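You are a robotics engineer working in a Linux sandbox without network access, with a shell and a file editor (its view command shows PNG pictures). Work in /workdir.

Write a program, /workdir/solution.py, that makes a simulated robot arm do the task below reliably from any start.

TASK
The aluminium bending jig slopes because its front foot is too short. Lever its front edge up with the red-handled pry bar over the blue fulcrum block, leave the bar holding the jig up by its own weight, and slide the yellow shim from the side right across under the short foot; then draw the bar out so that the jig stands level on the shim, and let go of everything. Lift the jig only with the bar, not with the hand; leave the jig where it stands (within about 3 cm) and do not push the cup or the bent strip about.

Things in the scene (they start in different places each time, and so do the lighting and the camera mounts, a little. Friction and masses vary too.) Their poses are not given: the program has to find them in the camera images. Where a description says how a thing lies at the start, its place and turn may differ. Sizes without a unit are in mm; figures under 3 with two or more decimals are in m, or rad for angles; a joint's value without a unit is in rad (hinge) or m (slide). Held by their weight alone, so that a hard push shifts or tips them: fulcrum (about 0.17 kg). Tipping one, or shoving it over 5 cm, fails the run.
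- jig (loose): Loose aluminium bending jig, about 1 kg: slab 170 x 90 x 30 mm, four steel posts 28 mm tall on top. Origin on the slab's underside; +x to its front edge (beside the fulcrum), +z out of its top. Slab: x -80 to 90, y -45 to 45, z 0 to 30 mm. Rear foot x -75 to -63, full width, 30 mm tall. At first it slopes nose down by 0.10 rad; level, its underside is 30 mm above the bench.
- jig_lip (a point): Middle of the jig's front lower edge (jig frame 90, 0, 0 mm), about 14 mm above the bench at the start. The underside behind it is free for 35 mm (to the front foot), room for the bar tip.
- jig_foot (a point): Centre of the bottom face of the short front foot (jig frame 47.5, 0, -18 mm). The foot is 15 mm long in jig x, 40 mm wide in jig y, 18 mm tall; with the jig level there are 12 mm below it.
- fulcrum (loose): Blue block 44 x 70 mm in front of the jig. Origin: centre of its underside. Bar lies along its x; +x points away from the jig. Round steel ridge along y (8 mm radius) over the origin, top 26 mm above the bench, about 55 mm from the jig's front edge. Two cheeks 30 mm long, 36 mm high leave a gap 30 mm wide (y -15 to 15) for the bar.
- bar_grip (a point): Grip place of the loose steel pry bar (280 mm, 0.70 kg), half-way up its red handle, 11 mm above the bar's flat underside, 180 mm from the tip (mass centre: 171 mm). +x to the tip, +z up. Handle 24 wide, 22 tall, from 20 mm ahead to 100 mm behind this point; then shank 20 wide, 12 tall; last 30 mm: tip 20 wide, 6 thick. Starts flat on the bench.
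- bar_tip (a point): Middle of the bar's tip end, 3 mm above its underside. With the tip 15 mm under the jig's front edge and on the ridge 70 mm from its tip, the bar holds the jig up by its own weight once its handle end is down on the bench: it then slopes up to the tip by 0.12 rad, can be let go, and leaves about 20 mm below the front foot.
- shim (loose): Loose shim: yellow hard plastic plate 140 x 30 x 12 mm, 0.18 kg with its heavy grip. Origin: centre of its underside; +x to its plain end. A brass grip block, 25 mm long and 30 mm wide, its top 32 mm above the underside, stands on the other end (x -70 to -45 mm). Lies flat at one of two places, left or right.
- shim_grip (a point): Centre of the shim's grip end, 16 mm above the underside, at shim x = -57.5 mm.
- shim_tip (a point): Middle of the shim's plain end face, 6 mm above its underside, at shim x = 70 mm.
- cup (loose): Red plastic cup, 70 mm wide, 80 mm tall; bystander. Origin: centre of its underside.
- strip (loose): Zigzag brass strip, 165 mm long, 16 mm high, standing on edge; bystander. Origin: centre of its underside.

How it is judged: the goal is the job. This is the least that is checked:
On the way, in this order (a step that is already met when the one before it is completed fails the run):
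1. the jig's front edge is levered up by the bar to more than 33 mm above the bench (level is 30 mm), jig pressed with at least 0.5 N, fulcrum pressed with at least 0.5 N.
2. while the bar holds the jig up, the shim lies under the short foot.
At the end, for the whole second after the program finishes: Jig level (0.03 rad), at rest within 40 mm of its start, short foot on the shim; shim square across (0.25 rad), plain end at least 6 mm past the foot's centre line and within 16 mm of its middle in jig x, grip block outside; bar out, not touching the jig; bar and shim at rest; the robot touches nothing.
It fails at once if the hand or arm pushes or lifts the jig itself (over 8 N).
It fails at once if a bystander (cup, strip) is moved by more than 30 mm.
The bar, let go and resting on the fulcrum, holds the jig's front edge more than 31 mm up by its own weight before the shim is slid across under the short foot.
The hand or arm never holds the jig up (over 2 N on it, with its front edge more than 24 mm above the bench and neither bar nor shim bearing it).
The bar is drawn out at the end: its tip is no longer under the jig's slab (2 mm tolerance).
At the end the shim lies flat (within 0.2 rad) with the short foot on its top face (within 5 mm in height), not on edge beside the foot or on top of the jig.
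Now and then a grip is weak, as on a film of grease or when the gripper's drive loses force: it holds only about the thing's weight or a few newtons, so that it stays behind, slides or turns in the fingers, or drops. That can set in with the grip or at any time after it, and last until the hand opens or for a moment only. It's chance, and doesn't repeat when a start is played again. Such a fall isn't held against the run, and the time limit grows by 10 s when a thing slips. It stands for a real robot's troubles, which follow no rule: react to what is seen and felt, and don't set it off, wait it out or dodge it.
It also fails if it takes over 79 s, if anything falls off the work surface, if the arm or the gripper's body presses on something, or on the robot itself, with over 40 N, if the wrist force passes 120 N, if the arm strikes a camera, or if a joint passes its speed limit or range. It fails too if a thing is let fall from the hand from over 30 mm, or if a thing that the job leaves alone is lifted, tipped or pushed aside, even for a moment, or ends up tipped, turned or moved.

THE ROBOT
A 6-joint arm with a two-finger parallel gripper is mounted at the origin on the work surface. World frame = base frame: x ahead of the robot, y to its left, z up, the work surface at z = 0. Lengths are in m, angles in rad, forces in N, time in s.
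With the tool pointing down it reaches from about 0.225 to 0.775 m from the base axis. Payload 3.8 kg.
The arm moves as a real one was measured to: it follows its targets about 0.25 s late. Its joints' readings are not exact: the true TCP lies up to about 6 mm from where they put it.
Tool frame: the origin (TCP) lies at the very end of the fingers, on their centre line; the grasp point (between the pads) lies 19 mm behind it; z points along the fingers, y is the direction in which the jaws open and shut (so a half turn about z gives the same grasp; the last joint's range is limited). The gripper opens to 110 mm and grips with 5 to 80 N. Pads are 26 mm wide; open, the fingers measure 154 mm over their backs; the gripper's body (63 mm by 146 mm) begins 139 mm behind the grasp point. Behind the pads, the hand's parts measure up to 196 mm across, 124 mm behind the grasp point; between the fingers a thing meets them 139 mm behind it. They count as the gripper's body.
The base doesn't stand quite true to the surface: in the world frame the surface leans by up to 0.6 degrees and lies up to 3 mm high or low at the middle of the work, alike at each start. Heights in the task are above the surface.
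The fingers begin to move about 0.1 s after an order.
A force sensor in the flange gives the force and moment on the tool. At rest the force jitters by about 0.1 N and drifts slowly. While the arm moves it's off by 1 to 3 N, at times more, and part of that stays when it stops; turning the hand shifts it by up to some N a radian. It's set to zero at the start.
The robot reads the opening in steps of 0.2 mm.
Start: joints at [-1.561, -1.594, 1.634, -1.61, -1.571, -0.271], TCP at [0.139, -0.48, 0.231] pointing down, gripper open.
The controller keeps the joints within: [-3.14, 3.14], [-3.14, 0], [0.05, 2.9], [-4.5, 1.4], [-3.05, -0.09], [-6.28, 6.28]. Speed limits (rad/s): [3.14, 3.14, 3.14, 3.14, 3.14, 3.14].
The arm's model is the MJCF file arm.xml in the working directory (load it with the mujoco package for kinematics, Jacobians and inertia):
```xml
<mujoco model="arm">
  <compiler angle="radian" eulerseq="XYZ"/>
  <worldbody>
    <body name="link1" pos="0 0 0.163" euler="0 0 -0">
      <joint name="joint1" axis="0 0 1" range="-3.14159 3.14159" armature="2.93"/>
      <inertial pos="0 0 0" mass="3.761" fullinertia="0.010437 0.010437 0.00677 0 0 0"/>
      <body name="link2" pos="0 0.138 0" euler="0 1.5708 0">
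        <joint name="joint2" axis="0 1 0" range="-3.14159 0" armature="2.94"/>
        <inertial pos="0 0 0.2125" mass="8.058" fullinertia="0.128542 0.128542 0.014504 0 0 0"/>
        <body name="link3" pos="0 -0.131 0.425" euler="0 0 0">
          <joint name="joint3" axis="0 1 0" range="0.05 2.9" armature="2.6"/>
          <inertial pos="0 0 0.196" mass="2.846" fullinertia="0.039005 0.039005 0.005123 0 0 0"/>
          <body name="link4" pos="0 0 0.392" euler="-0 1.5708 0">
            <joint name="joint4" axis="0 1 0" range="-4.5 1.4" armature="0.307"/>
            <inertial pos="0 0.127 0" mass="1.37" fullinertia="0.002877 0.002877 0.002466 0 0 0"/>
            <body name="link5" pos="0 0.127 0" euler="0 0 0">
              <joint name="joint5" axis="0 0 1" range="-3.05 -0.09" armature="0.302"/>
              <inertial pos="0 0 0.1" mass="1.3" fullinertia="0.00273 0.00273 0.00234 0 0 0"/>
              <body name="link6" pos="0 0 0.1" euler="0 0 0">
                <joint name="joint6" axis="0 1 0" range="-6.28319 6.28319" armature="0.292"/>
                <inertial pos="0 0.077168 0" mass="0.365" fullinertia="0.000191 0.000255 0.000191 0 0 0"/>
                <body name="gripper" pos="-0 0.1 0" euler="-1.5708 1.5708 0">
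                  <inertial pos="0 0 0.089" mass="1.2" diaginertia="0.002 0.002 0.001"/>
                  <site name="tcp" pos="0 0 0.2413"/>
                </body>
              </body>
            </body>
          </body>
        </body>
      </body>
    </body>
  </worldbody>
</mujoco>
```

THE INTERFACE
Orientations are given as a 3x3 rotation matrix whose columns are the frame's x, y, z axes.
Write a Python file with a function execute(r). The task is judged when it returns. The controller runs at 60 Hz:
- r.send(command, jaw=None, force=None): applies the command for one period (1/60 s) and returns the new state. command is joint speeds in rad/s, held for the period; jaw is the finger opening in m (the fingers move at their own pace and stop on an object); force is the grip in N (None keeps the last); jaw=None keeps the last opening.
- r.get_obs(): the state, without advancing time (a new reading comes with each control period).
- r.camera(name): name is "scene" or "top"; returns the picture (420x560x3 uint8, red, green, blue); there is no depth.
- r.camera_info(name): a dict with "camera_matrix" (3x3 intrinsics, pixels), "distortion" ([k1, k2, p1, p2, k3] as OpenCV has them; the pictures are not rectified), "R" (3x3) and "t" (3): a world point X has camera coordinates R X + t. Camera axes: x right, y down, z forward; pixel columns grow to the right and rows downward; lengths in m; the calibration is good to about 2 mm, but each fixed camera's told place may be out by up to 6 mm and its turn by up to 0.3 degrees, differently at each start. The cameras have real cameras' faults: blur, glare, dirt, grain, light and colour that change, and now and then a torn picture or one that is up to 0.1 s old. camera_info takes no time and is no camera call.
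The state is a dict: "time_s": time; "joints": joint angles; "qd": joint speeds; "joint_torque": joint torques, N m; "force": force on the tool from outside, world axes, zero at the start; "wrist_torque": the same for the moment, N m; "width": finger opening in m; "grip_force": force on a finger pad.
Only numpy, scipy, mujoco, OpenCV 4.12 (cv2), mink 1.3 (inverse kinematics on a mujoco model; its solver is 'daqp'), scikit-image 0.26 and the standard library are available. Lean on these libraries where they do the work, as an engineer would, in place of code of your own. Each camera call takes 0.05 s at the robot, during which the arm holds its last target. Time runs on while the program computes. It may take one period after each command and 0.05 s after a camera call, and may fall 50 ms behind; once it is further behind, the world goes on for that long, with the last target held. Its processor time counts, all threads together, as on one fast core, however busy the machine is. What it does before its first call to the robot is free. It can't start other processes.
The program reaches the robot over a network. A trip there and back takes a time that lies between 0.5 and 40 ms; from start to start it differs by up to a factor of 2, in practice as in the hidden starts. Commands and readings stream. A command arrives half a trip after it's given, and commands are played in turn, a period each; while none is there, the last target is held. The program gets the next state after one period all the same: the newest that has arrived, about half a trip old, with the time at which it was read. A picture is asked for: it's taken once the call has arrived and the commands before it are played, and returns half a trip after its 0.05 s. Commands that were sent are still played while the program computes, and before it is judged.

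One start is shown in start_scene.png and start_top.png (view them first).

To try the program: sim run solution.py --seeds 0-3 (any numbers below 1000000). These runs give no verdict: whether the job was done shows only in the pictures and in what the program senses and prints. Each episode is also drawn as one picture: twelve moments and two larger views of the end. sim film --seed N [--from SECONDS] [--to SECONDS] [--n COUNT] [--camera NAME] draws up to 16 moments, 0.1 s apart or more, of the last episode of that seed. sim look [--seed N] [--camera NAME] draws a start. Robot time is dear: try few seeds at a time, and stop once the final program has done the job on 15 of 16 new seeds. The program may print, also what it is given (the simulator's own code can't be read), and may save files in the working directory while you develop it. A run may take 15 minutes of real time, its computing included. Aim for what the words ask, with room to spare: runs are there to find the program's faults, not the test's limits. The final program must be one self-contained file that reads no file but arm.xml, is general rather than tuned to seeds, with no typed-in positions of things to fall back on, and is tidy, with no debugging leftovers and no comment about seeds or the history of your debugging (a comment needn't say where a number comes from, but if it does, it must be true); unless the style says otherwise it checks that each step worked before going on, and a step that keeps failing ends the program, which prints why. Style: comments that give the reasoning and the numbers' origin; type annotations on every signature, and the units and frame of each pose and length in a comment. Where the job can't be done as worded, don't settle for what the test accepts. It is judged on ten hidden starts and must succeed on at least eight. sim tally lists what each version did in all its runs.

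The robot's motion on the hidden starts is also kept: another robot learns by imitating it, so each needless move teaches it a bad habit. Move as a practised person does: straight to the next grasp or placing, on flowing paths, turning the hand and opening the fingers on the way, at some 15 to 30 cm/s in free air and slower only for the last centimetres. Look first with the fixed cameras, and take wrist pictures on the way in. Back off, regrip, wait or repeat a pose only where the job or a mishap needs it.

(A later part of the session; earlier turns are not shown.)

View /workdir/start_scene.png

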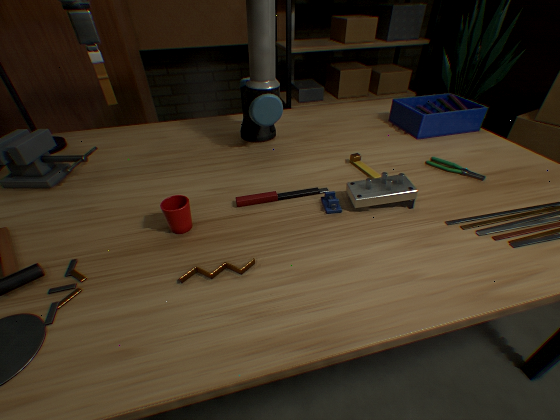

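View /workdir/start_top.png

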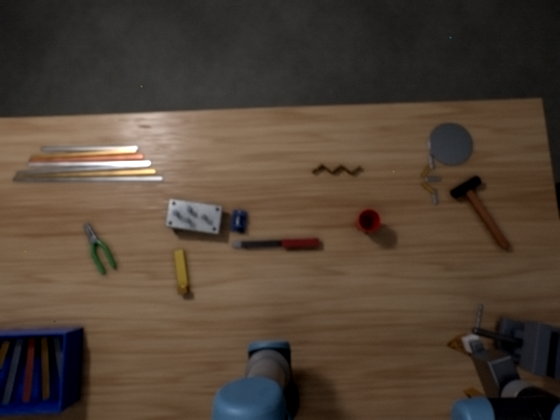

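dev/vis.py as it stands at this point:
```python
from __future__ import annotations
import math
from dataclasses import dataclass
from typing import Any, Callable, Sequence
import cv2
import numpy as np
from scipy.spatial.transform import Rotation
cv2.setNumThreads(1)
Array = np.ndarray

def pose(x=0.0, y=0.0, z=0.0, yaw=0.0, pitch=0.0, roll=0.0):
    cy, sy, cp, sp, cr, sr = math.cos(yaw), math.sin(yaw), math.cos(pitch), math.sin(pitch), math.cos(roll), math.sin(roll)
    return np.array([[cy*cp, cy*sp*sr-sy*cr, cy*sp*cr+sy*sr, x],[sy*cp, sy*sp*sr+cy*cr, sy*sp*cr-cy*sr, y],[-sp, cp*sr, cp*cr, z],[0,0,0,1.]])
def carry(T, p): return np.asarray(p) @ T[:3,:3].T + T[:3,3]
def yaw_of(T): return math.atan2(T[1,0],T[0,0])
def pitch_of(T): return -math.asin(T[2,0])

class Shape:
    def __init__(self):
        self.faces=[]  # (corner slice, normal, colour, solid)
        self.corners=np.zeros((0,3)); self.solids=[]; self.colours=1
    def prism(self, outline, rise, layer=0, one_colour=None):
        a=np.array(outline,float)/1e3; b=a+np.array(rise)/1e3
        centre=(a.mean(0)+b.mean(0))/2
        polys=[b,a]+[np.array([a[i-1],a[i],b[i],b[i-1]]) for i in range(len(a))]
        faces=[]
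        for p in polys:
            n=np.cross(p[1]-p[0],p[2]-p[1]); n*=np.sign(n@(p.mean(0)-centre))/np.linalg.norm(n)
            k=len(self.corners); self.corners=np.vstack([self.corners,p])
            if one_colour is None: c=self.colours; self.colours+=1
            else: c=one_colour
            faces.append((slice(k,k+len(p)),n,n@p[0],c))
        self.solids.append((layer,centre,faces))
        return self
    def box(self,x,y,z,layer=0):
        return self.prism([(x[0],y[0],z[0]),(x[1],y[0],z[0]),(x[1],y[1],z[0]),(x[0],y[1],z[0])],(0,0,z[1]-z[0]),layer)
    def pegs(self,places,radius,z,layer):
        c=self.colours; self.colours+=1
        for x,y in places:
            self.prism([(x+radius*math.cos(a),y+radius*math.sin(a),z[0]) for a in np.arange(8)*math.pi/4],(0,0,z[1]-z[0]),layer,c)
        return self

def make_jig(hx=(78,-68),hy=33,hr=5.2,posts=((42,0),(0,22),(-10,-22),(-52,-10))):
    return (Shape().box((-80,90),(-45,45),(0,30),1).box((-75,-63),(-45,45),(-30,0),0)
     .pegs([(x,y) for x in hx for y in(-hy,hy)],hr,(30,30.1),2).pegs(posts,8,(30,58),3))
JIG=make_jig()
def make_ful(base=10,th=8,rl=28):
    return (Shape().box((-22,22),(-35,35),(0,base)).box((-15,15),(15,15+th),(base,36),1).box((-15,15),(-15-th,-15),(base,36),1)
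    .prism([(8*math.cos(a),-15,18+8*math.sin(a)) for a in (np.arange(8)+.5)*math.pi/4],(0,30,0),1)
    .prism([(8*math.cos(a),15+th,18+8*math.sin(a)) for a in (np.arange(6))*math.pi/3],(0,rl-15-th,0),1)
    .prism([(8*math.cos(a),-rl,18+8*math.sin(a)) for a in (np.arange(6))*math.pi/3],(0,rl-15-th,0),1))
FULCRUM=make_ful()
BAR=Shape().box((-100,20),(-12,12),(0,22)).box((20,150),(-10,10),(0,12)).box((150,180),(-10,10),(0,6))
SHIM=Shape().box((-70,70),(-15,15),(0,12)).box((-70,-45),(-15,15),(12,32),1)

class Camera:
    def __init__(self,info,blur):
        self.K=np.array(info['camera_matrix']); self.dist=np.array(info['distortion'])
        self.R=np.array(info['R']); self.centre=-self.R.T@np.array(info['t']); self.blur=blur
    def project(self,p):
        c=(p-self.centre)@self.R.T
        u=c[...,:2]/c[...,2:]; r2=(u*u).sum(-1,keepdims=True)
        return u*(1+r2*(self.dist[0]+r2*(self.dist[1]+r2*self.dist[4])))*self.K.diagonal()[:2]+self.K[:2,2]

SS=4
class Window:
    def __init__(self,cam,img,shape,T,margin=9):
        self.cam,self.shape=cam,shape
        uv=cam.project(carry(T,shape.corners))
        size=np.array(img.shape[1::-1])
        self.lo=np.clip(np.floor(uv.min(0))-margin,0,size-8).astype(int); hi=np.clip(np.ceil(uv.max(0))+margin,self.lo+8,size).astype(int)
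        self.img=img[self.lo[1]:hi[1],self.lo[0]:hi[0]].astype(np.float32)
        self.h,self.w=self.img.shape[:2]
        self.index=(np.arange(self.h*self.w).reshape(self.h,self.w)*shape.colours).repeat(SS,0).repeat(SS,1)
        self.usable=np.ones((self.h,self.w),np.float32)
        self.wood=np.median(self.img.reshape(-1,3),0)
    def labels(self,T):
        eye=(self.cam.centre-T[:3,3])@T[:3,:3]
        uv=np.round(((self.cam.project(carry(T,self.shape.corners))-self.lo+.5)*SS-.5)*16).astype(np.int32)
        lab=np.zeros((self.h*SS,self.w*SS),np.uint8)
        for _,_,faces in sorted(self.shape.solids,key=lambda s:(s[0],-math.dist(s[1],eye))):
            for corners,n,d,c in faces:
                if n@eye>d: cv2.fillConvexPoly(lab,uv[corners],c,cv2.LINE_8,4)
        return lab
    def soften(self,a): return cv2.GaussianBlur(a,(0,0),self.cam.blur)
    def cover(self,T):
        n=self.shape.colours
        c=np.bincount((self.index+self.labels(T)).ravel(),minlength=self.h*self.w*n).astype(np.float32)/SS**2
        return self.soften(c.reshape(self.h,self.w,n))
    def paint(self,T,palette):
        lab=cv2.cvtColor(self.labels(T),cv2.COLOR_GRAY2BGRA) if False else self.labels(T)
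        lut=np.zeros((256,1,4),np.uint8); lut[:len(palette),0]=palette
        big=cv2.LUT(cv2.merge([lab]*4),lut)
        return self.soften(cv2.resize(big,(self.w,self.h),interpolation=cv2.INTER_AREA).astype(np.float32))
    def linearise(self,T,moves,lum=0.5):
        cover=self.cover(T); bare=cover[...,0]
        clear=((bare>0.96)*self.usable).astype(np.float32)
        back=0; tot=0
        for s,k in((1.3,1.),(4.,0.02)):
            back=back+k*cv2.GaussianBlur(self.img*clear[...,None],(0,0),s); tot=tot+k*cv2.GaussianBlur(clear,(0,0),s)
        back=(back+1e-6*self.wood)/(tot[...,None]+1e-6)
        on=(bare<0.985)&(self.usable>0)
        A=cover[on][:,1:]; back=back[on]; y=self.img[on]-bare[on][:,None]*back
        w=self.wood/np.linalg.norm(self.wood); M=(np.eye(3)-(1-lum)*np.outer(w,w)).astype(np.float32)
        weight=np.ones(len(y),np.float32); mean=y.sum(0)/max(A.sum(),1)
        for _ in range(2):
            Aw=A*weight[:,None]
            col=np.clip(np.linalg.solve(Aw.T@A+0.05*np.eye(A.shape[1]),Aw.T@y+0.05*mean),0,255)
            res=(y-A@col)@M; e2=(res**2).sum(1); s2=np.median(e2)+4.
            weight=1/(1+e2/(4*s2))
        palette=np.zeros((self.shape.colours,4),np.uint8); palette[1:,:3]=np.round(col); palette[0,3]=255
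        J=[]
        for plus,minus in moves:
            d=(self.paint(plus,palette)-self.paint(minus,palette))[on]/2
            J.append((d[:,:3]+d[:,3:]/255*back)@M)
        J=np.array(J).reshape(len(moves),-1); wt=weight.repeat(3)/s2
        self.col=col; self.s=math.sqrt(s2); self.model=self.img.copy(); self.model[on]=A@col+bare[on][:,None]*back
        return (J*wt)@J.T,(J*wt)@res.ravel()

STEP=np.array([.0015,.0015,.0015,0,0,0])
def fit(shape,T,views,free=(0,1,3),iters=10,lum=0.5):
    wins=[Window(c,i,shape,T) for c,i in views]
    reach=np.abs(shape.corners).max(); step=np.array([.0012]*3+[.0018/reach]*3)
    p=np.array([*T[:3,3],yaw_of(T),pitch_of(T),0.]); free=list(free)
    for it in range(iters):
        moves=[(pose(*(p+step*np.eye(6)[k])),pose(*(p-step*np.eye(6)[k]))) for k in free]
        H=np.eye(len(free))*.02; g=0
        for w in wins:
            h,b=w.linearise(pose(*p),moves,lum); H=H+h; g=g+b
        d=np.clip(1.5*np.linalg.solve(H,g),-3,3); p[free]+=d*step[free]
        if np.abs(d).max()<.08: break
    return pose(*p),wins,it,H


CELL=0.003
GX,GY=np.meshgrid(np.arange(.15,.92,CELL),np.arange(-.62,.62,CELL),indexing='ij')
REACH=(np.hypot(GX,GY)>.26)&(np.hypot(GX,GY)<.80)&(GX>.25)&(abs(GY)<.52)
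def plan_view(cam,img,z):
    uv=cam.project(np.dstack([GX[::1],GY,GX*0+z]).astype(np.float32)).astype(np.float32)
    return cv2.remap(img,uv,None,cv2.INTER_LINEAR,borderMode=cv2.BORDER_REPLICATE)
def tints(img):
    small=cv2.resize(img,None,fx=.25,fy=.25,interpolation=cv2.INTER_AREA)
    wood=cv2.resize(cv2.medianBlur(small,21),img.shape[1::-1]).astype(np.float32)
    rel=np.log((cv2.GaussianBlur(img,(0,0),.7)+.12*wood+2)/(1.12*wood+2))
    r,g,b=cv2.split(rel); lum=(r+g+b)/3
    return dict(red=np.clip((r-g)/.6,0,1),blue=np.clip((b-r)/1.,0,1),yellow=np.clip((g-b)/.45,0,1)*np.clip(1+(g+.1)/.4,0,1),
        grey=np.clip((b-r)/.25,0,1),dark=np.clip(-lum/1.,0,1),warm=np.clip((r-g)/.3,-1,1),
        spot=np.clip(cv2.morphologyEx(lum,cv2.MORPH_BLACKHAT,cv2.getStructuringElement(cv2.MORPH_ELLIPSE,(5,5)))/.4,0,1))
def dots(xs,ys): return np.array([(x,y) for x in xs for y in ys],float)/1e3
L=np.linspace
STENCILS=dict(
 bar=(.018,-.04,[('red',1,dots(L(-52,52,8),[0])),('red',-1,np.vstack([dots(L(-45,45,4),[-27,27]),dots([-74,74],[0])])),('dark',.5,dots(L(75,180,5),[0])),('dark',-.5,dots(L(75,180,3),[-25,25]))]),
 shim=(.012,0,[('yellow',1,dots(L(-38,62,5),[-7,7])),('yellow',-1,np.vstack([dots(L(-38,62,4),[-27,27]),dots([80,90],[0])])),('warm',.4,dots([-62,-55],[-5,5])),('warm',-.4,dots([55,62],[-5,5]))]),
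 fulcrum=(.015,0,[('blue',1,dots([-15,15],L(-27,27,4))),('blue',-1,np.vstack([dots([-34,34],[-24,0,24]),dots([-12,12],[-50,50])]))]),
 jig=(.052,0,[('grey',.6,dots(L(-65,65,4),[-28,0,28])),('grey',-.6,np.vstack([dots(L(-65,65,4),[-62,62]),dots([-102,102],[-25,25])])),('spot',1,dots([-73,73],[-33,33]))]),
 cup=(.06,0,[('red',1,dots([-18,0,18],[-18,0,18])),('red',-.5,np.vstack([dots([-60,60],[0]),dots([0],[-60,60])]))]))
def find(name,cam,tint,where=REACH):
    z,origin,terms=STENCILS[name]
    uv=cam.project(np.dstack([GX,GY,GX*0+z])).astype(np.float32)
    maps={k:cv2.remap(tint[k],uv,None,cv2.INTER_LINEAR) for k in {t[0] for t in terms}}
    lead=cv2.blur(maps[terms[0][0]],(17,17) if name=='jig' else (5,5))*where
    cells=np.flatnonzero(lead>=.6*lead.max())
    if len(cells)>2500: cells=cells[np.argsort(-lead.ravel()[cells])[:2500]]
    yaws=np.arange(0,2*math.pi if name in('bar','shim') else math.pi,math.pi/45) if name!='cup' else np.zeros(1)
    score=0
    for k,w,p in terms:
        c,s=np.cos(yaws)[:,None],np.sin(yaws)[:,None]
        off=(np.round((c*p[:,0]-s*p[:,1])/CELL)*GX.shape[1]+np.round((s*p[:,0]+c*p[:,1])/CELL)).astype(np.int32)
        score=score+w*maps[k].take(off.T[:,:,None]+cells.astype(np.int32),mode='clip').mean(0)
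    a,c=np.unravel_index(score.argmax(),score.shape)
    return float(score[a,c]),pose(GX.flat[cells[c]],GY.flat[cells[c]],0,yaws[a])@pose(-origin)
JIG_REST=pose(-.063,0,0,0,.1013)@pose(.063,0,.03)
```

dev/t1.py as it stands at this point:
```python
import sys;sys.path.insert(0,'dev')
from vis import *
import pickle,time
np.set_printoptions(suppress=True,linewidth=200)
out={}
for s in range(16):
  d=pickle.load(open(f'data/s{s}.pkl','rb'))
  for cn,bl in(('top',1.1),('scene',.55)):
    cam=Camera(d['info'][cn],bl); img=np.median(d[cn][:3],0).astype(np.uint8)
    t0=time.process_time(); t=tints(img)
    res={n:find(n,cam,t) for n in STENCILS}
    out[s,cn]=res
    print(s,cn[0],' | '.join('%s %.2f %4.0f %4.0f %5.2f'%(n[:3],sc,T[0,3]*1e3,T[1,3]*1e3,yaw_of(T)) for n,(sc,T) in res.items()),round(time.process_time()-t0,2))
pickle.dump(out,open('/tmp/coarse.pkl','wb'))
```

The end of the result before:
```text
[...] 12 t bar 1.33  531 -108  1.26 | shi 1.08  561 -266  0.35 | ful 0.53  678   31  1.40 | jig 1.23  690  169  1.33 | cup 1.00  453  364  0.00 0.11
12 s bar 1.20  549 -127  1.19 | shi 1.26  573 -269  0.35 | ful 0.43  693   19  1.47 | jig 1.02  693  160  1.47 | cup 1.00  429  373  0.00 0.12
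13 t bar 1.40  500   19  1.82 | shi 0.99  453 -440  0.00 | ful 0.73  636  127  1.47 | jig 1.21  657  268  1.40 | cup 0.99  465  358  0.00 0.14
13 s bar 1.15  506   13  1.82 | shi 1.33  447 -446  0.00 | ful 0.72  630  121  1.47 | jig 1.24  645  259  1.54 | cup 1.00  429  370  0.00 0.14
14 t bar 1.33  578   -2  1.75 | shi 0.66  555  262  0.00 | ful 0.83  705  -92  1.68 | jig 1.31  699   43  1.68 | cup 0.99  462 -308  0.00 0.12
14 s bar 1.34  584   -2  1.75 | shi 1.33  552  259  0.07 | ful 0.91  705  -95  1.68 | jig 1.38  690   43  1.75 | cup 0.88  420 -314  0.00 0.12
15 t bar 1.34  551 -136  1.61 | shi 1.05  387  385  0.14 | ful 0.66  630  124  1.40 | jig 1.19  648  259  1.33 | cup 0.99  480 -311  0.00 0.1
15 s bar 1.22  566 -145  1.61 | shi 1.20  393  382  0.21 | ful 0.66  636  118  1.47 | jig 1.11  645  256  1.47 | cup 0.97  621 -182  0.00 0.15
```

```bash
cd /workdir; cat >> dev/vis.py <<'E'
E
python - <<'E'
s=open('/workdir/dev/vis.py').read()
s=s.replace("def fit(shape,T,views,free=(0,1,3),iters=10,lum=0.5):","def fit(shape,T,views,free=(0,1,3),iters=12,lum=0.5):")
open('/workdir/dev/vis.py','w').write(s)
E
cat > dev/t2.py <<'E'
import sys;sys.path.insert(0,'dev')
from vis import *
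import pickle,time
np.set_printoptions(suppress=True,linewidth=200,precision=1)
co=pickle.load(open('/tmp/coarse.pkl','rb'))
SH=dict(bar=BAR,shim=SHIM,fulcrum=FULCRUM,jig=JIG)
lum=float(sys.argv[1]); res={}; tiles=[]
for s in range(16):
  d=pickle.load(open(f'data/s{s}.pkl','rb')); t0=time.process_time(); its=[]; row=[]
  for cn,bl in(('top',1.1),('scene',.55)):
    cam=Camera(d['info'][cn],bl); img=np.median(d[cn][:3],0).astype(np.uint8)
    for n in SH:
        T=co[s,cn][n][1]
        if n=='jig':
            T=T@pose(yaw=math.pi); T=pose(T[0,3],T[1,3],0,yaw_of(co[s,'top'][n][1])+math.pi)@pose(-.005-.005)@JIG_REST
        if n=='fulcrum': T=pose(T[0,3],T[1,3],0,yaw_of(co[s,'top']['jig'][1])+math.pi)
        T,w,it,H=fit(SH[n],T,[(cam,img)],lum=lum); its.append(it)
        res[s,cn,n]=T
        t=np.zeros((90,110,3),np.uint8); a=np.vstack([w[0].img[:45,:110],w[0].model[:45,:110]]).clip(0,255); t[:a.shape[0],:a.shape[1]]=a; row.append(t)
  tiles.append(np.hstack(row))
  D={n:np.r_[(res[s,'scene',n]-res[s,'top',n])[:2,3]*1e3,(yaw_of(res[s,'scene',n])-yaw_of(res[s,'top',n]))*57.3] for n in SH}
  rel=[]
  for cn in('top','scene'):
    J=res[s,cn,'jig']; lip=carry(J,[.09,0,0]); R=np.linalg.inv(pose(lip[0],lip[1],0,yaw_of(J)))@res[s,cn,'fulcrum']; rel.append(np.r_[R[:2,3]*1e3,yaw_of(R)*57.3])
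  print('%2d'%s,' '.join(n[:3]+'%5.1f %5.1f %4.1f |'%tuple(D[n]) for n in D),*rel,its,round(time.process_time()-t0,2))
pickle.dump(res,open('/tmp/fine.pkl','wb'))
cv2.imwrite('pics/z.png',cv2.resize(np.vstack(tiles[:8]),None,fx=2,fy=2,interpolation=cv2.INTER_NEAREST)[...,::-1])
E
python dev/t2.py 0.5
```

View /workdir/pics/z.png

```text
 0 bar -3.7   1.7 -3.3 | shi -4.2  -2.7 -0.1 | ful -8.6   0.8  1.2 | jig -8.3   2.5  0.8 | [54.  -4.7 -1.7] [55.6 -6.6 -1.3] [11, 2, 4, 3, 11, 3, 2, 3] 0.63
 1 bar 10.5  -8.1 -0.2 | shi 13.3  -8.7  0.3 | ful  9.8  -8.0 -0.1 | jig 11.0  -5.7  0.1 | [54.4  2.5 -0.3] [56.5  0.9 -0.6] [9, 9, 5, 5, 8, 5, 7, 3] 0.91
 2 bar -7.7   2.8  0.7 | shi -5.1  -0.9  0.4 | ful-10.7   1.2  1.3 | jig -9.8   5.1 -0.5 | [51.6  6.1  0.9] [55.5  7.1  2.7] [6, 4, 8, 5, 10, 6, 3, 5] 0.85
 3 bar  5.7   4.1 -3.1 | shi  2.6   1.2  2.2 | ful  0.3   2.4 -0.1 | jig  0.0   4.5  0.1 | [55.8  8.3  2.3] [57.9  8.5  2. ] [8, 8, 4, 3, 11, 11, 4, 3] 0.73
 4 bar -4.2   1.2 -1.6 | shi -9.6   4.9  0.5 | ful -6.7   1.7  0.7 | jig -6.3   7.4 -0.5 | [50.8  6.   1.1] [56.5  8.   2.2] [6, 7, 2, 1, 11, 3, 3, 2] 0.64
 5 bar  4.5  -3.5 -4.8 | shi -1.1  -7.3  0.1 | ful -1.8  -1.1  3.9 | jig -1.6   2.5  0.5 | [56.5 10.2 -0.7] [60.2  9.3  2.7] [7, 4, 4, 3, 9, 8, 5, 4] 0.88
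 6 bar  4.0  -3.9 -4.1 | shi -6.4  -4.2  0.5 | ful -5.1  -0.5 -0.9 | jig -4.0   3.5 -0.0 | [50.1  3.6  1.9] [54.2  3.   1.1] [4, 11, 5, 4, 7, 6, 11, 3] 0.49
 7 bar 17.5   4.0 11.4 | shi -2.5   8.8  0.7 | ful -4.0   3.4  0.4 | jig -2.5   7.5 -1.2 | [53.8 -9.5 -3.4] [58.2 -7.5 -1.7] [5, 10, 6, 5, 11, 6, 4, 7] 0.49
 8 bar 16.0   1.2 -4.0 | shi 13.3  -4.5  0.3 | ful  8.9   1.2 -1.7 | jig  6.9   2.1 -0.4 | [52.7  4.1  2.3] [53.6  7.   1. ] [3, 8, 7, 11, 11, 7, 2, 4] 0.59
 9 bar -5.4  -2.6 -3.5 | shi-11.2  -5.8  0.5 | ful-11.3   0.2 -2.8 | jig-10.0   4.6  0.9 | [ 50.4 -10.1  -0.6] [ 54.5 -14.2  -4.2] [6, 4, 7, 7, 11, 5, 3, 7] 0.89
10 bar  8.4   1.5 -4.6 | shi  4.6   4.2  1.1 | ful  1.3   1.6  0.6 | jig  1.4   4.3 -0.8 | [53.9 -2.1 -3.3] [56.6  0.3 -1.9] [10, 5, 3, 3, 11, 5, 4, 3] 0.61
11 bar  7.8  -5.8 -2.5 | shi  6.7  -3.3  3.2 | ful 13.8 -10.3  0.8 | jig  4.1  -1.7  0.6 | [53.3  5.   2.6] [59.5 14.9  2.7] [5, 11, 11, 5, 11, 7, 5, 6] 0.61
12 bar 12.1  -7.2 -4.1 | shi  7.2  -7.8 -0.3 | ful 15.8  -8.5 -0.1 | jig  7.8  -7.6  1.3 | [55.3  9.8  2.4] [55.  14.5  1. ] [8, 5, 7, 6, 11, 8, 6, 4] 0.86
13 bar -5.5  -5.9 -0.3 | shi-10.3  -6.1 -0.9 | ful -7.5  -5.2  0.3 | jig -8.7  -5.7 -0.7 | [60.9  4.1  1.8] [60.2  7.1  2.9] [8, 9, 6, 8, 11, 6, 4, 3] 0.78
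14 bar -3.6  -1.9  0.1 | shi -2.9   0.4  0.9 | ful -4.4  -2.2 -1.3 | jig -4.2   0.3 -0.3 | [53.3 -4.2 -0.6] [55.7 -4.  -1.6] [8, 8, 4, 4, 11, 3, 3, 2] 0.77
15 bar  2.8  -0.6  0.7 | shi  4.0  -2.0  0.6 | ful 11.0  -4.8  0.1 | jig  0.1  -0.8 -0.5 | [56.1  4.4  0.1] [57.7 17.2  0.7] [6, 6, 10, 2, 11, 9, 3, 3] 0.75
```

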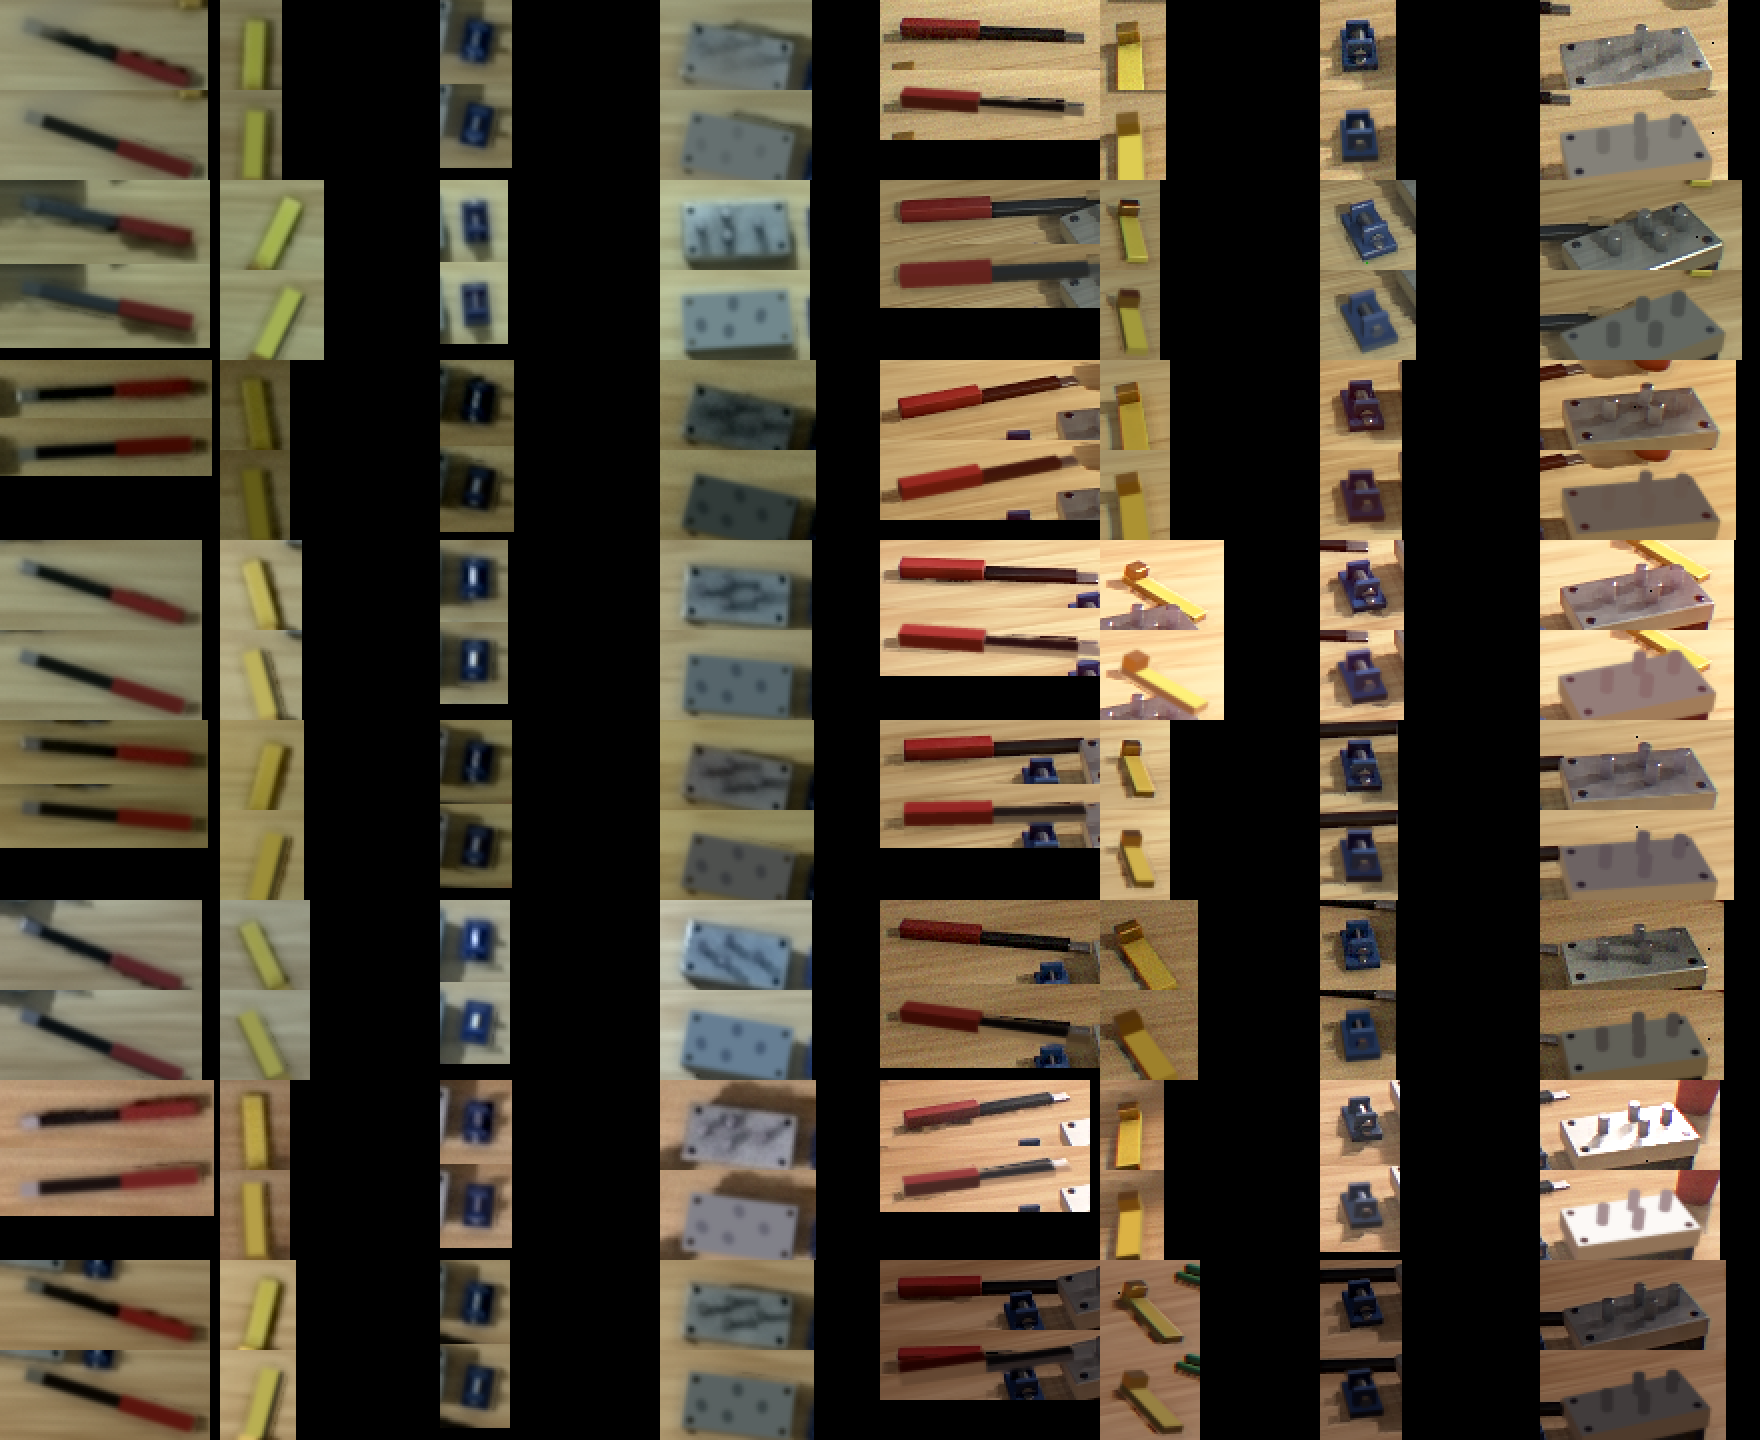

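```bash
cd /workdir; python - <<'E'
s=open('dev/vis.py').read()
s=s.replace("self.corners=np.zeros((0,3)); self.solids=[]; self.colours=1","self.corners=np.zeros((0,3)); self.solids=[]; self.colours=1; self.paints=[]")
s=s.replace("def prism(self, outline, rise, layer=0, one_colour=None):","def prism(self, outline, rise, layer=0, one_colour=None, paint=0):")
s=s.replace("c=self.colours; self.colours+=1\n            else","c=self.colours; self.colours+=1; self.paints.append(paint)\n            else")
s=s.replace("def box(self,x,y,z,layer=0):","def box(self,x,y,z,layer=0,paint=0):").replace("(0,0,z[1]-z[0]),layer)","(0,0,z[1]-z[0]),layer,None,paint)")
s=s.replace("def pegs(self,places,radius,z,layer):\n        c=self.colours; self.colours+=1","def pegs(self,places,radius,z,layer,paint=0):\n        c=self.colours; self.colours+=1; self.paints.append(paint)")
s=s.replace("(30,30.1),2)","(30,30.1),2,1)").replace("(-30,0),0)","(-30,0),0,2)")
s=s.replace("JIG=make_jig()","JIG=make_jig()").replace("    return (Shape().box((-80,90)","    j=(Shape().box((-80,90)").replace(".pegs(posts,8,(30,58),3))",".pegs(posts,8,(30,58),3))\n    j.paints[1:6]=[3]*5\n    return j")
s=s.replace(".box((20,150),(-10,10),(0,12)).box((150,180),(-10,10),(0,6))",".box((20,150),(-10,10),(0,12),0,1).box((150,180),(-10,10),(0,6),0,2)").replace("(12,32),1)","(12,32),1,1)")
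s=s.replace("        self.h,self.w=self.img.shape[:2]\n","        self.h,self.w=self.img.shape[:2]; self.sharp=self.img; self.rough=False\n")
s=s.replace("def soften(self,a): return cv2.GaussianBlur(a,(0,0),self.cam.blur)","""def stage(self,rough):
        self.rough=rough; self.img=cv2.GaussianBlur(self.sharp,(0,0),1.3) if rough else self.sharp
    def soften(self,a): return cv2.GaussianBlur(a,(0,0),math.hypot(self.cam.blur,1.3*self.rough))""")
s=s.replace("for s,k in((1.3,1.),(4.,0.02)):","for s,k in (((6.,1.),) if self.rough else ((1.5,1.),(4.,0.05))):")
s=s.replace("""        weight=np.ones(len(y),np.float32); mean=y.sum(0)/max(A.sum(),1)
""","""        weight=np.ones(len(y),np.float32); p=np.array(self.shape.paints); same=(p[:,None]==p).astype(float)
        tie=(np.eye(len(p))-same/same.sum(1))*(300. if self.rough else TIE)+1e-3*np.eye(len(p))
""")
s=s.replace("np.linalg.solve(Aw.T@A+0.05*np.eye(A.shape[1]),Aw.T@y+0.05*mean)","np.linalg.solve(Aw.T@A+tie,Aw.T@y)").replace("SS=4\n","SS=4\nTIE=2.\n")
s=s.replace("self.col=col;","self.cost=np.log(1+e2/400).sum()-np.log(1+(((self.img[on]-back)@M)**2).sum(1)/400).sum(); self.col=col;")
a=s.index("    for it in range(iters):"); b=s.index("    return pose(*p),wins,it,H")
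s=s[:a]+'''    n=0
    for rough in stages:
      for w in wins: w.stage(rough)
      for it in range(iters):
        n+=1
        moves=[(pose(*(p+step*np.eye(6)[k])),pose(*(p-step*np.eye(6)[k]))) for k in free]
        H=np.eye(len(free))*.02; g=0
        for w in wins:
            h,b=w.linearise(pose(*p),moves,.35 if rough else lum); H=H+h; g=g+b
        d=np.clip(1.3*np.linalg.solve(H,g),-4,4); p[free]+=d*step[free]
        if np.abs(d).max()<(.4 if rough else .1): break
    it=n
'''+s[b:]
s=s.replace("iters=12,lum=0.5):","iters=8,lum=0.5,stages=(True,False)):")
open('dev/vis.py','w').write(s)
s=open('dev/t2.py').read()
s=s.replace("        T,w,it,H=fit","        if cn=='scene':\n            T=res[s,'top',n].copy(); T[:2,3]+=(co[s,'scene']['fulcrum'][1]-co[s,'top']['fulcrum'][1])[:2,3]\n        T,w,it,H=fit")
open('dev/t2.py','w').write(s)
E
python dev/t2.py 0.5
cat > dev/t3.py <<'E'
import sys;sys.path.insert(0,'dev')
from vis import *
import pickle
res=pickle.load(open('/tmp/fine.pkl','rb'))
out=[]
for cn in('top','scene'):
  acc=0; acc2=0
  for s in range(16):
    d=pickle.load(open(f'data/s{s}.pkl','rb')); cam=Camera(d['info'][cn],1); img=np.median(d[cn],0).astype(np.float32)
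    Y,X=np.meshgrid(np.arange(-70,70,.25)/1e3,np.arange(-100,110,.25)/1e3,indexing='ij')
    uv=cam.project(carry(res[s,cn,'jig'],np.dstack([X,Y,X*0+.03]))).astype(np.float32)
    o=cv2.remap(img,uv,None,cv2.INTER_CUBIC); acc=acc+o/o.mean()*120/16
    Y,X=np.meshgrid(np.arange(-70,70,.25)/1e3,np.arange(-50,50,.25)/1e3,indexing='ij')
    uv=cam.project(carry(res[s,cn,'fulcrum'],np.dstack([X,Y,X*0+.01]))).astype(np.float32)
    o=cv2.remap(img,uv,None,cv2.INTER_CUBIC); acc2=acc2+o/o.mean()*160/16
  for x in(-80,90): acc[:,(x+100)*4]=255
  for y in(-45,45): acc[(y+70)*4]=255
  for x in(-68,78):
    for y in(-33,33): cv2.circle(acc,((x+100)*4,(y+70)*4),2,(255,0,0))
  for x,y in((42,0),(0,22),(-10,-22),(-52,-10)): cv2.circle(acc,((x+100)*4,(y+70)*4),32,(255,0,0))
  cv2.rectangle(acc2,(28*4,35*4),(72*4,105*4),(255,255,255))
  out.append(np.hstack([acc,acc2]))
cv2.imwrite('pics/z.png',np.vstack(out).clip(0,255)[...,::-1])
E
python dev/t3.py
```

View /workdir/pics/z.png

```text
 0 bar -7.5   2.5  0.5 | shi -3.8  -3.1  0.3 | ful -8.9   0.8 -0.1 | jig -8.1   2.5  0.7 | [53.6 -4.4 -0.4] [55.4 -6.6 -1.2] [6, 5, 7, 8, 5, 5, 5, 5] 0.98
 1 bar 11.0  -8.6 -0.2 | shi 12.9  -9.0  0.4 | ful  9.7  -7.2  0.1 | jig 10.7  -5.9  0.2 | [55.2  1.6 -0.4] [56.3  0.1 -0.5] [9, 9, 5, 6, 4, 7, 4, 8] 1.21
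 2 bar -7.7   2.7  0.9 | shi -5.2  -1.0  0.6 | ful-11.6   0.8  1.6 | jig -9.7   4.7 -0.3 | [51.   7.   0.4] [55.3  6.7  2.3] [5, 11, 11, 7, 5, 5, 7, 9] 1.23
 3 bar  2.2   3.2  0.7 | shi  2.7   0.8  2.9 | ful  0.3   1.6 -1.0 | jig  0.4   3.9  0.4 | [54.7  8.2  3. ] [57.1  7.2  1.6] [4, 11, 10, 6, 6, 13, 7, 11] 1.3
 4 bar -6.0   1.4  0.5 | shi-10.0   4.9  0.6 | ful -6.8   1.4  0.4 | jig -6.4   7.4 -0.6 | [50.3  5.6  1.1] [56.3  8.1  2.2] [8, 8, 9, 6, 6, 9, 5, 6] 1.0
 5 bar -0.8  -2.2  0.5 | shi -1.3  -7.0  0.2 | ful -1.5  -1.4  0.3 | jig -1.1   2.4  0.7 | [56.1 10.2  2.9] [60.   8.6  2.5] [7, 11, 9, 5, 6, 6, 3, 8] 1.1
 6 bar -3.3  -1.0  0.4 | shi -6.1  -4.2  0.2 | ful -6.0  -0.3 -2.1 | jig -4.0   2.6 -0.1 | [51.   4.6  2.8] [54.1  3.2  0.8] [4, 8, 7, 5, 11, 6, 12, 6] 1.11
 7 bar -3.4   5.2  0.5 | shi -2.6   6.4 -0.2 | ful -4.8   3.9  0.9 | jig -2.3   7.2 -1.5 | [54.2 -8.9 -4.2] [57.9 -7.3 -1.9] [6, 14, 8, 8, 10, 13, 6, 8] 1.18
 8 bar 12.1   0.6  0.3 | shi 14.5  -6.9  0.4 | ful 10.1   0.0 -4.2 | jig  6.9   1.7 -0.3 | [51.3  3.1  4.8] [53.1  7.   0.9] [5, 11, 11, 10, 4, 12, 6, 8] 1.23
 9 bar -8.9  -2.0  1.0 | shi-11.2  -5.4  0.0 | ful-10.1   1.7  0.1 | jig -9.9   4.7  0.9 | [ 51.6 -11.5  -3.3] [ 54.4 -14.2  -4.1] [5, 9, 8, 7, 4, 6, 6, 8] 1.17
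10 bar  3.3   2.7  0.4 | shi  4.2   3.4  1.6 | ful  1.1   1.9  0.7 | jig  1.5   4.2 -1.1 | [54.  -1.8 -3.4] [56.3  0.8 -1.6] [5, 12, 7, 4, 5, 12, 7, 8] 1.25
11 bar  5.5  -5.2  0.4 | shi  7.0  -3.4  3.5 | ful  4.2  -8.4  2.1 | jig  5.9  -2.1  1.8 | [52.2  5.9  1. ] [58.9  1.   1.3] [4, 14, 10, 9, 8, 12, 8, 13] 1.32
12 bar  8.6  -7.6  0.5 | shi  6.9  -7.6 -0.1 | ful  7.1  -6.4  0.6 | jig  7.8  -7.7  1.4 | [55.6  8.4  2.1] [54.7  4.1  1.3] [7, 9, 10, 8, 5, 8, 6, 10] 1.26
13 bar -5.4  -6.0 -0.6 | shi-10.4  -6.1 -0.7 | ful -8.7  -7.0  2.9 | jig -8.1  -5.1 -0.6 | [58.1  5.1 -0.3] [60.   6.3  3.2] [11, 9, 8, 5, 5, 6, 4, 8] 1.25
14 bar -3.1  -1.7  0.4 | shi -4.2   0.1  1.4 | ful -4.5  -2.8  0.1 | jig -3.9   0.5 -0.2 | [52.6 -3.6 -1.6] [55.8 -3.9 -1.3] [8, 11, 10, 6, 4, 10, 4, 6] 1.06
15 bar  2.7  -0.5  0.7 | shi  3.4  -2.0  0.9 | ful  2.4  -2.1 -0.0 | jig  0.6  -1.1 -0.2 | [55.2  3.2 -0.3] [55.8  5.8 -0.1] [8, 8, 11, 4, 6, 5, 6, 9] 1.17
[ WARN:0@5.917] global loadsave.cpp:1063 imwrite_ Unsupported depth image for selected encoder is fallbacked to CV_8U.
```

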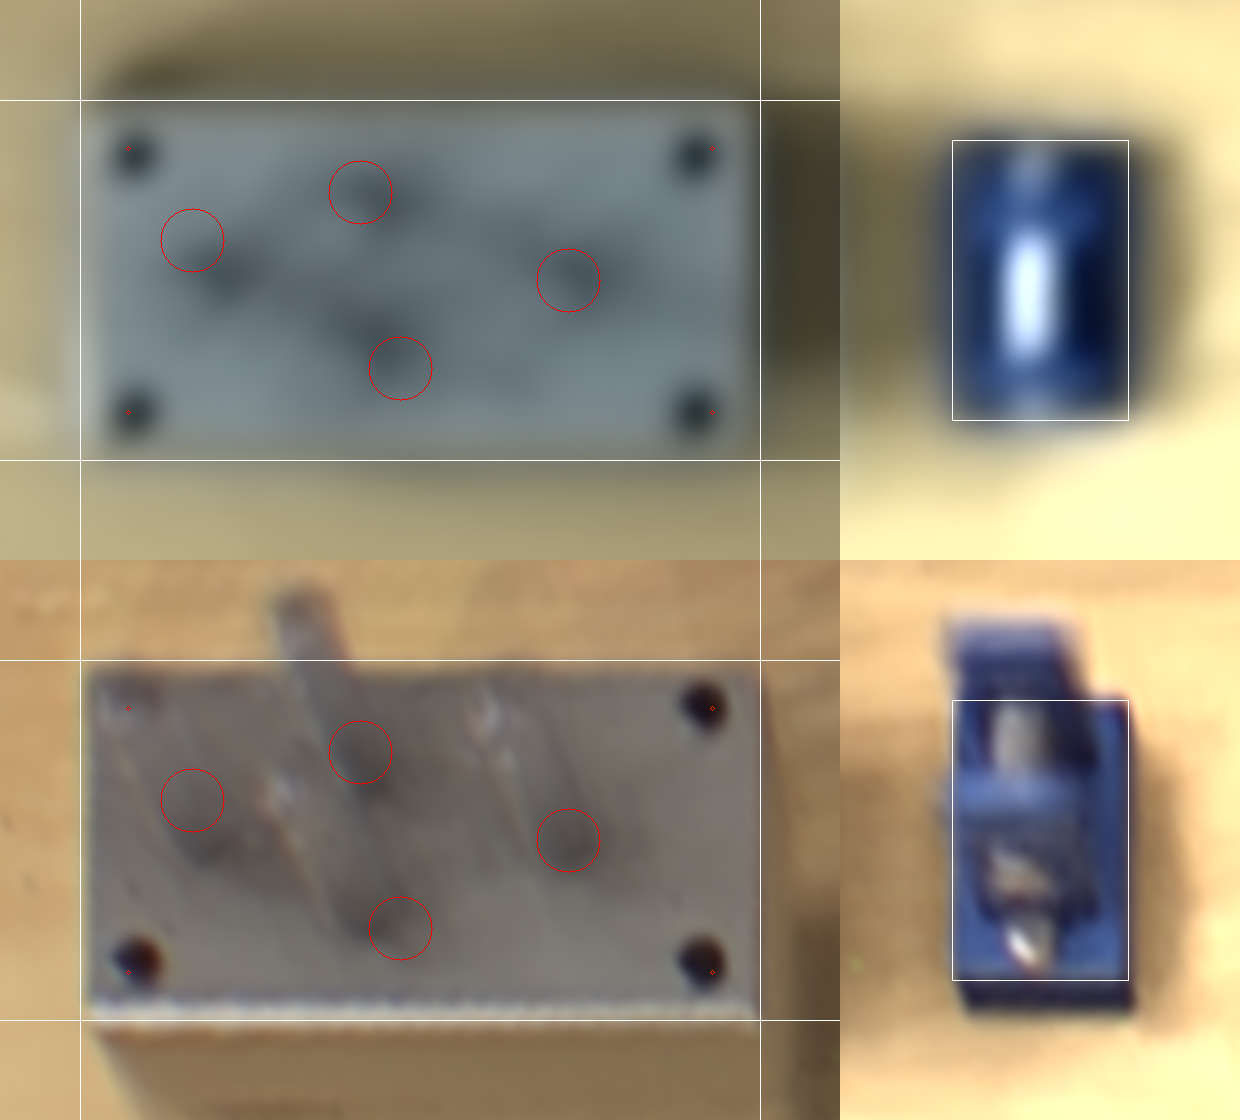

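```bash
cd /workdir; sed -i 's/hx=(78,-68),hy=33,hr=5.2,posts=((42,0),(0,22),(-10,-22),(-52,-10))/hx=(75,-65),hy=32,hr=5.2,posts=((43,0),(-3,21),(-9,-19),(-47,-6))/; s/dots(\[-73,73\],\[-33,33\])/dots([-70,70],[-32,32])/' dev/vis.py
python dev/t2.py 0.5 >/dev/null
cat > dev/t4.py <<'E'
import sys;sys.path.insert(0,'dev')
from vis import *
import pickle
res=pickle.load(open('/tmp/fine.pkl','rb'))
V=[]
for s in range(16):
    d=pickle.load(open(f'data/s{s}.pkl','rb')); V.append((Camera(d['info']['scene'],.55),np.median(d['scene'],0).astype(np.uint8)))
def cost(shape,n,refit):
    c=0
    for s in range(16):
        T=res[s,'scene',n]
        if refit: T=fit(shape,T,[V[s]],iters=2,stages=(False,))[0]
        w=Window(*V[s],shape,T); w.linearise(T,[(T,T)],.7)
        c+=np.log(1+((w.img-w.model)**2).sum(2)/300).sum()
    return c
def descend(f,p,steps):
    p=np.array(p,float); best=f(p)
    for st in steps:
        for k in range(len(p)):
            for sg in(1,-1):
                while True:
                    q=p.copy(); q[k]+=sg*st; c=f(q)
                    if c<best: best,p=c,q
                    else: break
        print(st,p,best,flush=True)
if sys.argv[1]=='j': descend(lambda p:cost(make_jig(hr=p[8],posts=p[:8].reshape(4,2)),'jig',0),[43,0,-3,21,-9,-19,-47,-6,5],[2,1,.5])
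else: descend(lambda p:cost(make_ful(*p),'fulcrum',1),[10,8,28],[2,1,.5])
E
python dev/t4.py j & python dev/t4.py f; wait
```

```text
2 [ 41.   0.  -7.  19.  -9. -15. -51.  -2.   5.] 42166.023
2 [10.  6. 34.] 7813.8027
1 [ 41.   0.  -8.  19.  -8. -15. -50.  -1.   5.] 42034.895
1 [ 9.  7. 35.] 7742.6787
0.5 [ 41.    0.   -8.   19.   -8.  -15.  -49.    0.5   5. ] 41991.793
0.5 [ 9.5  7.  34. ] 7714.877
```

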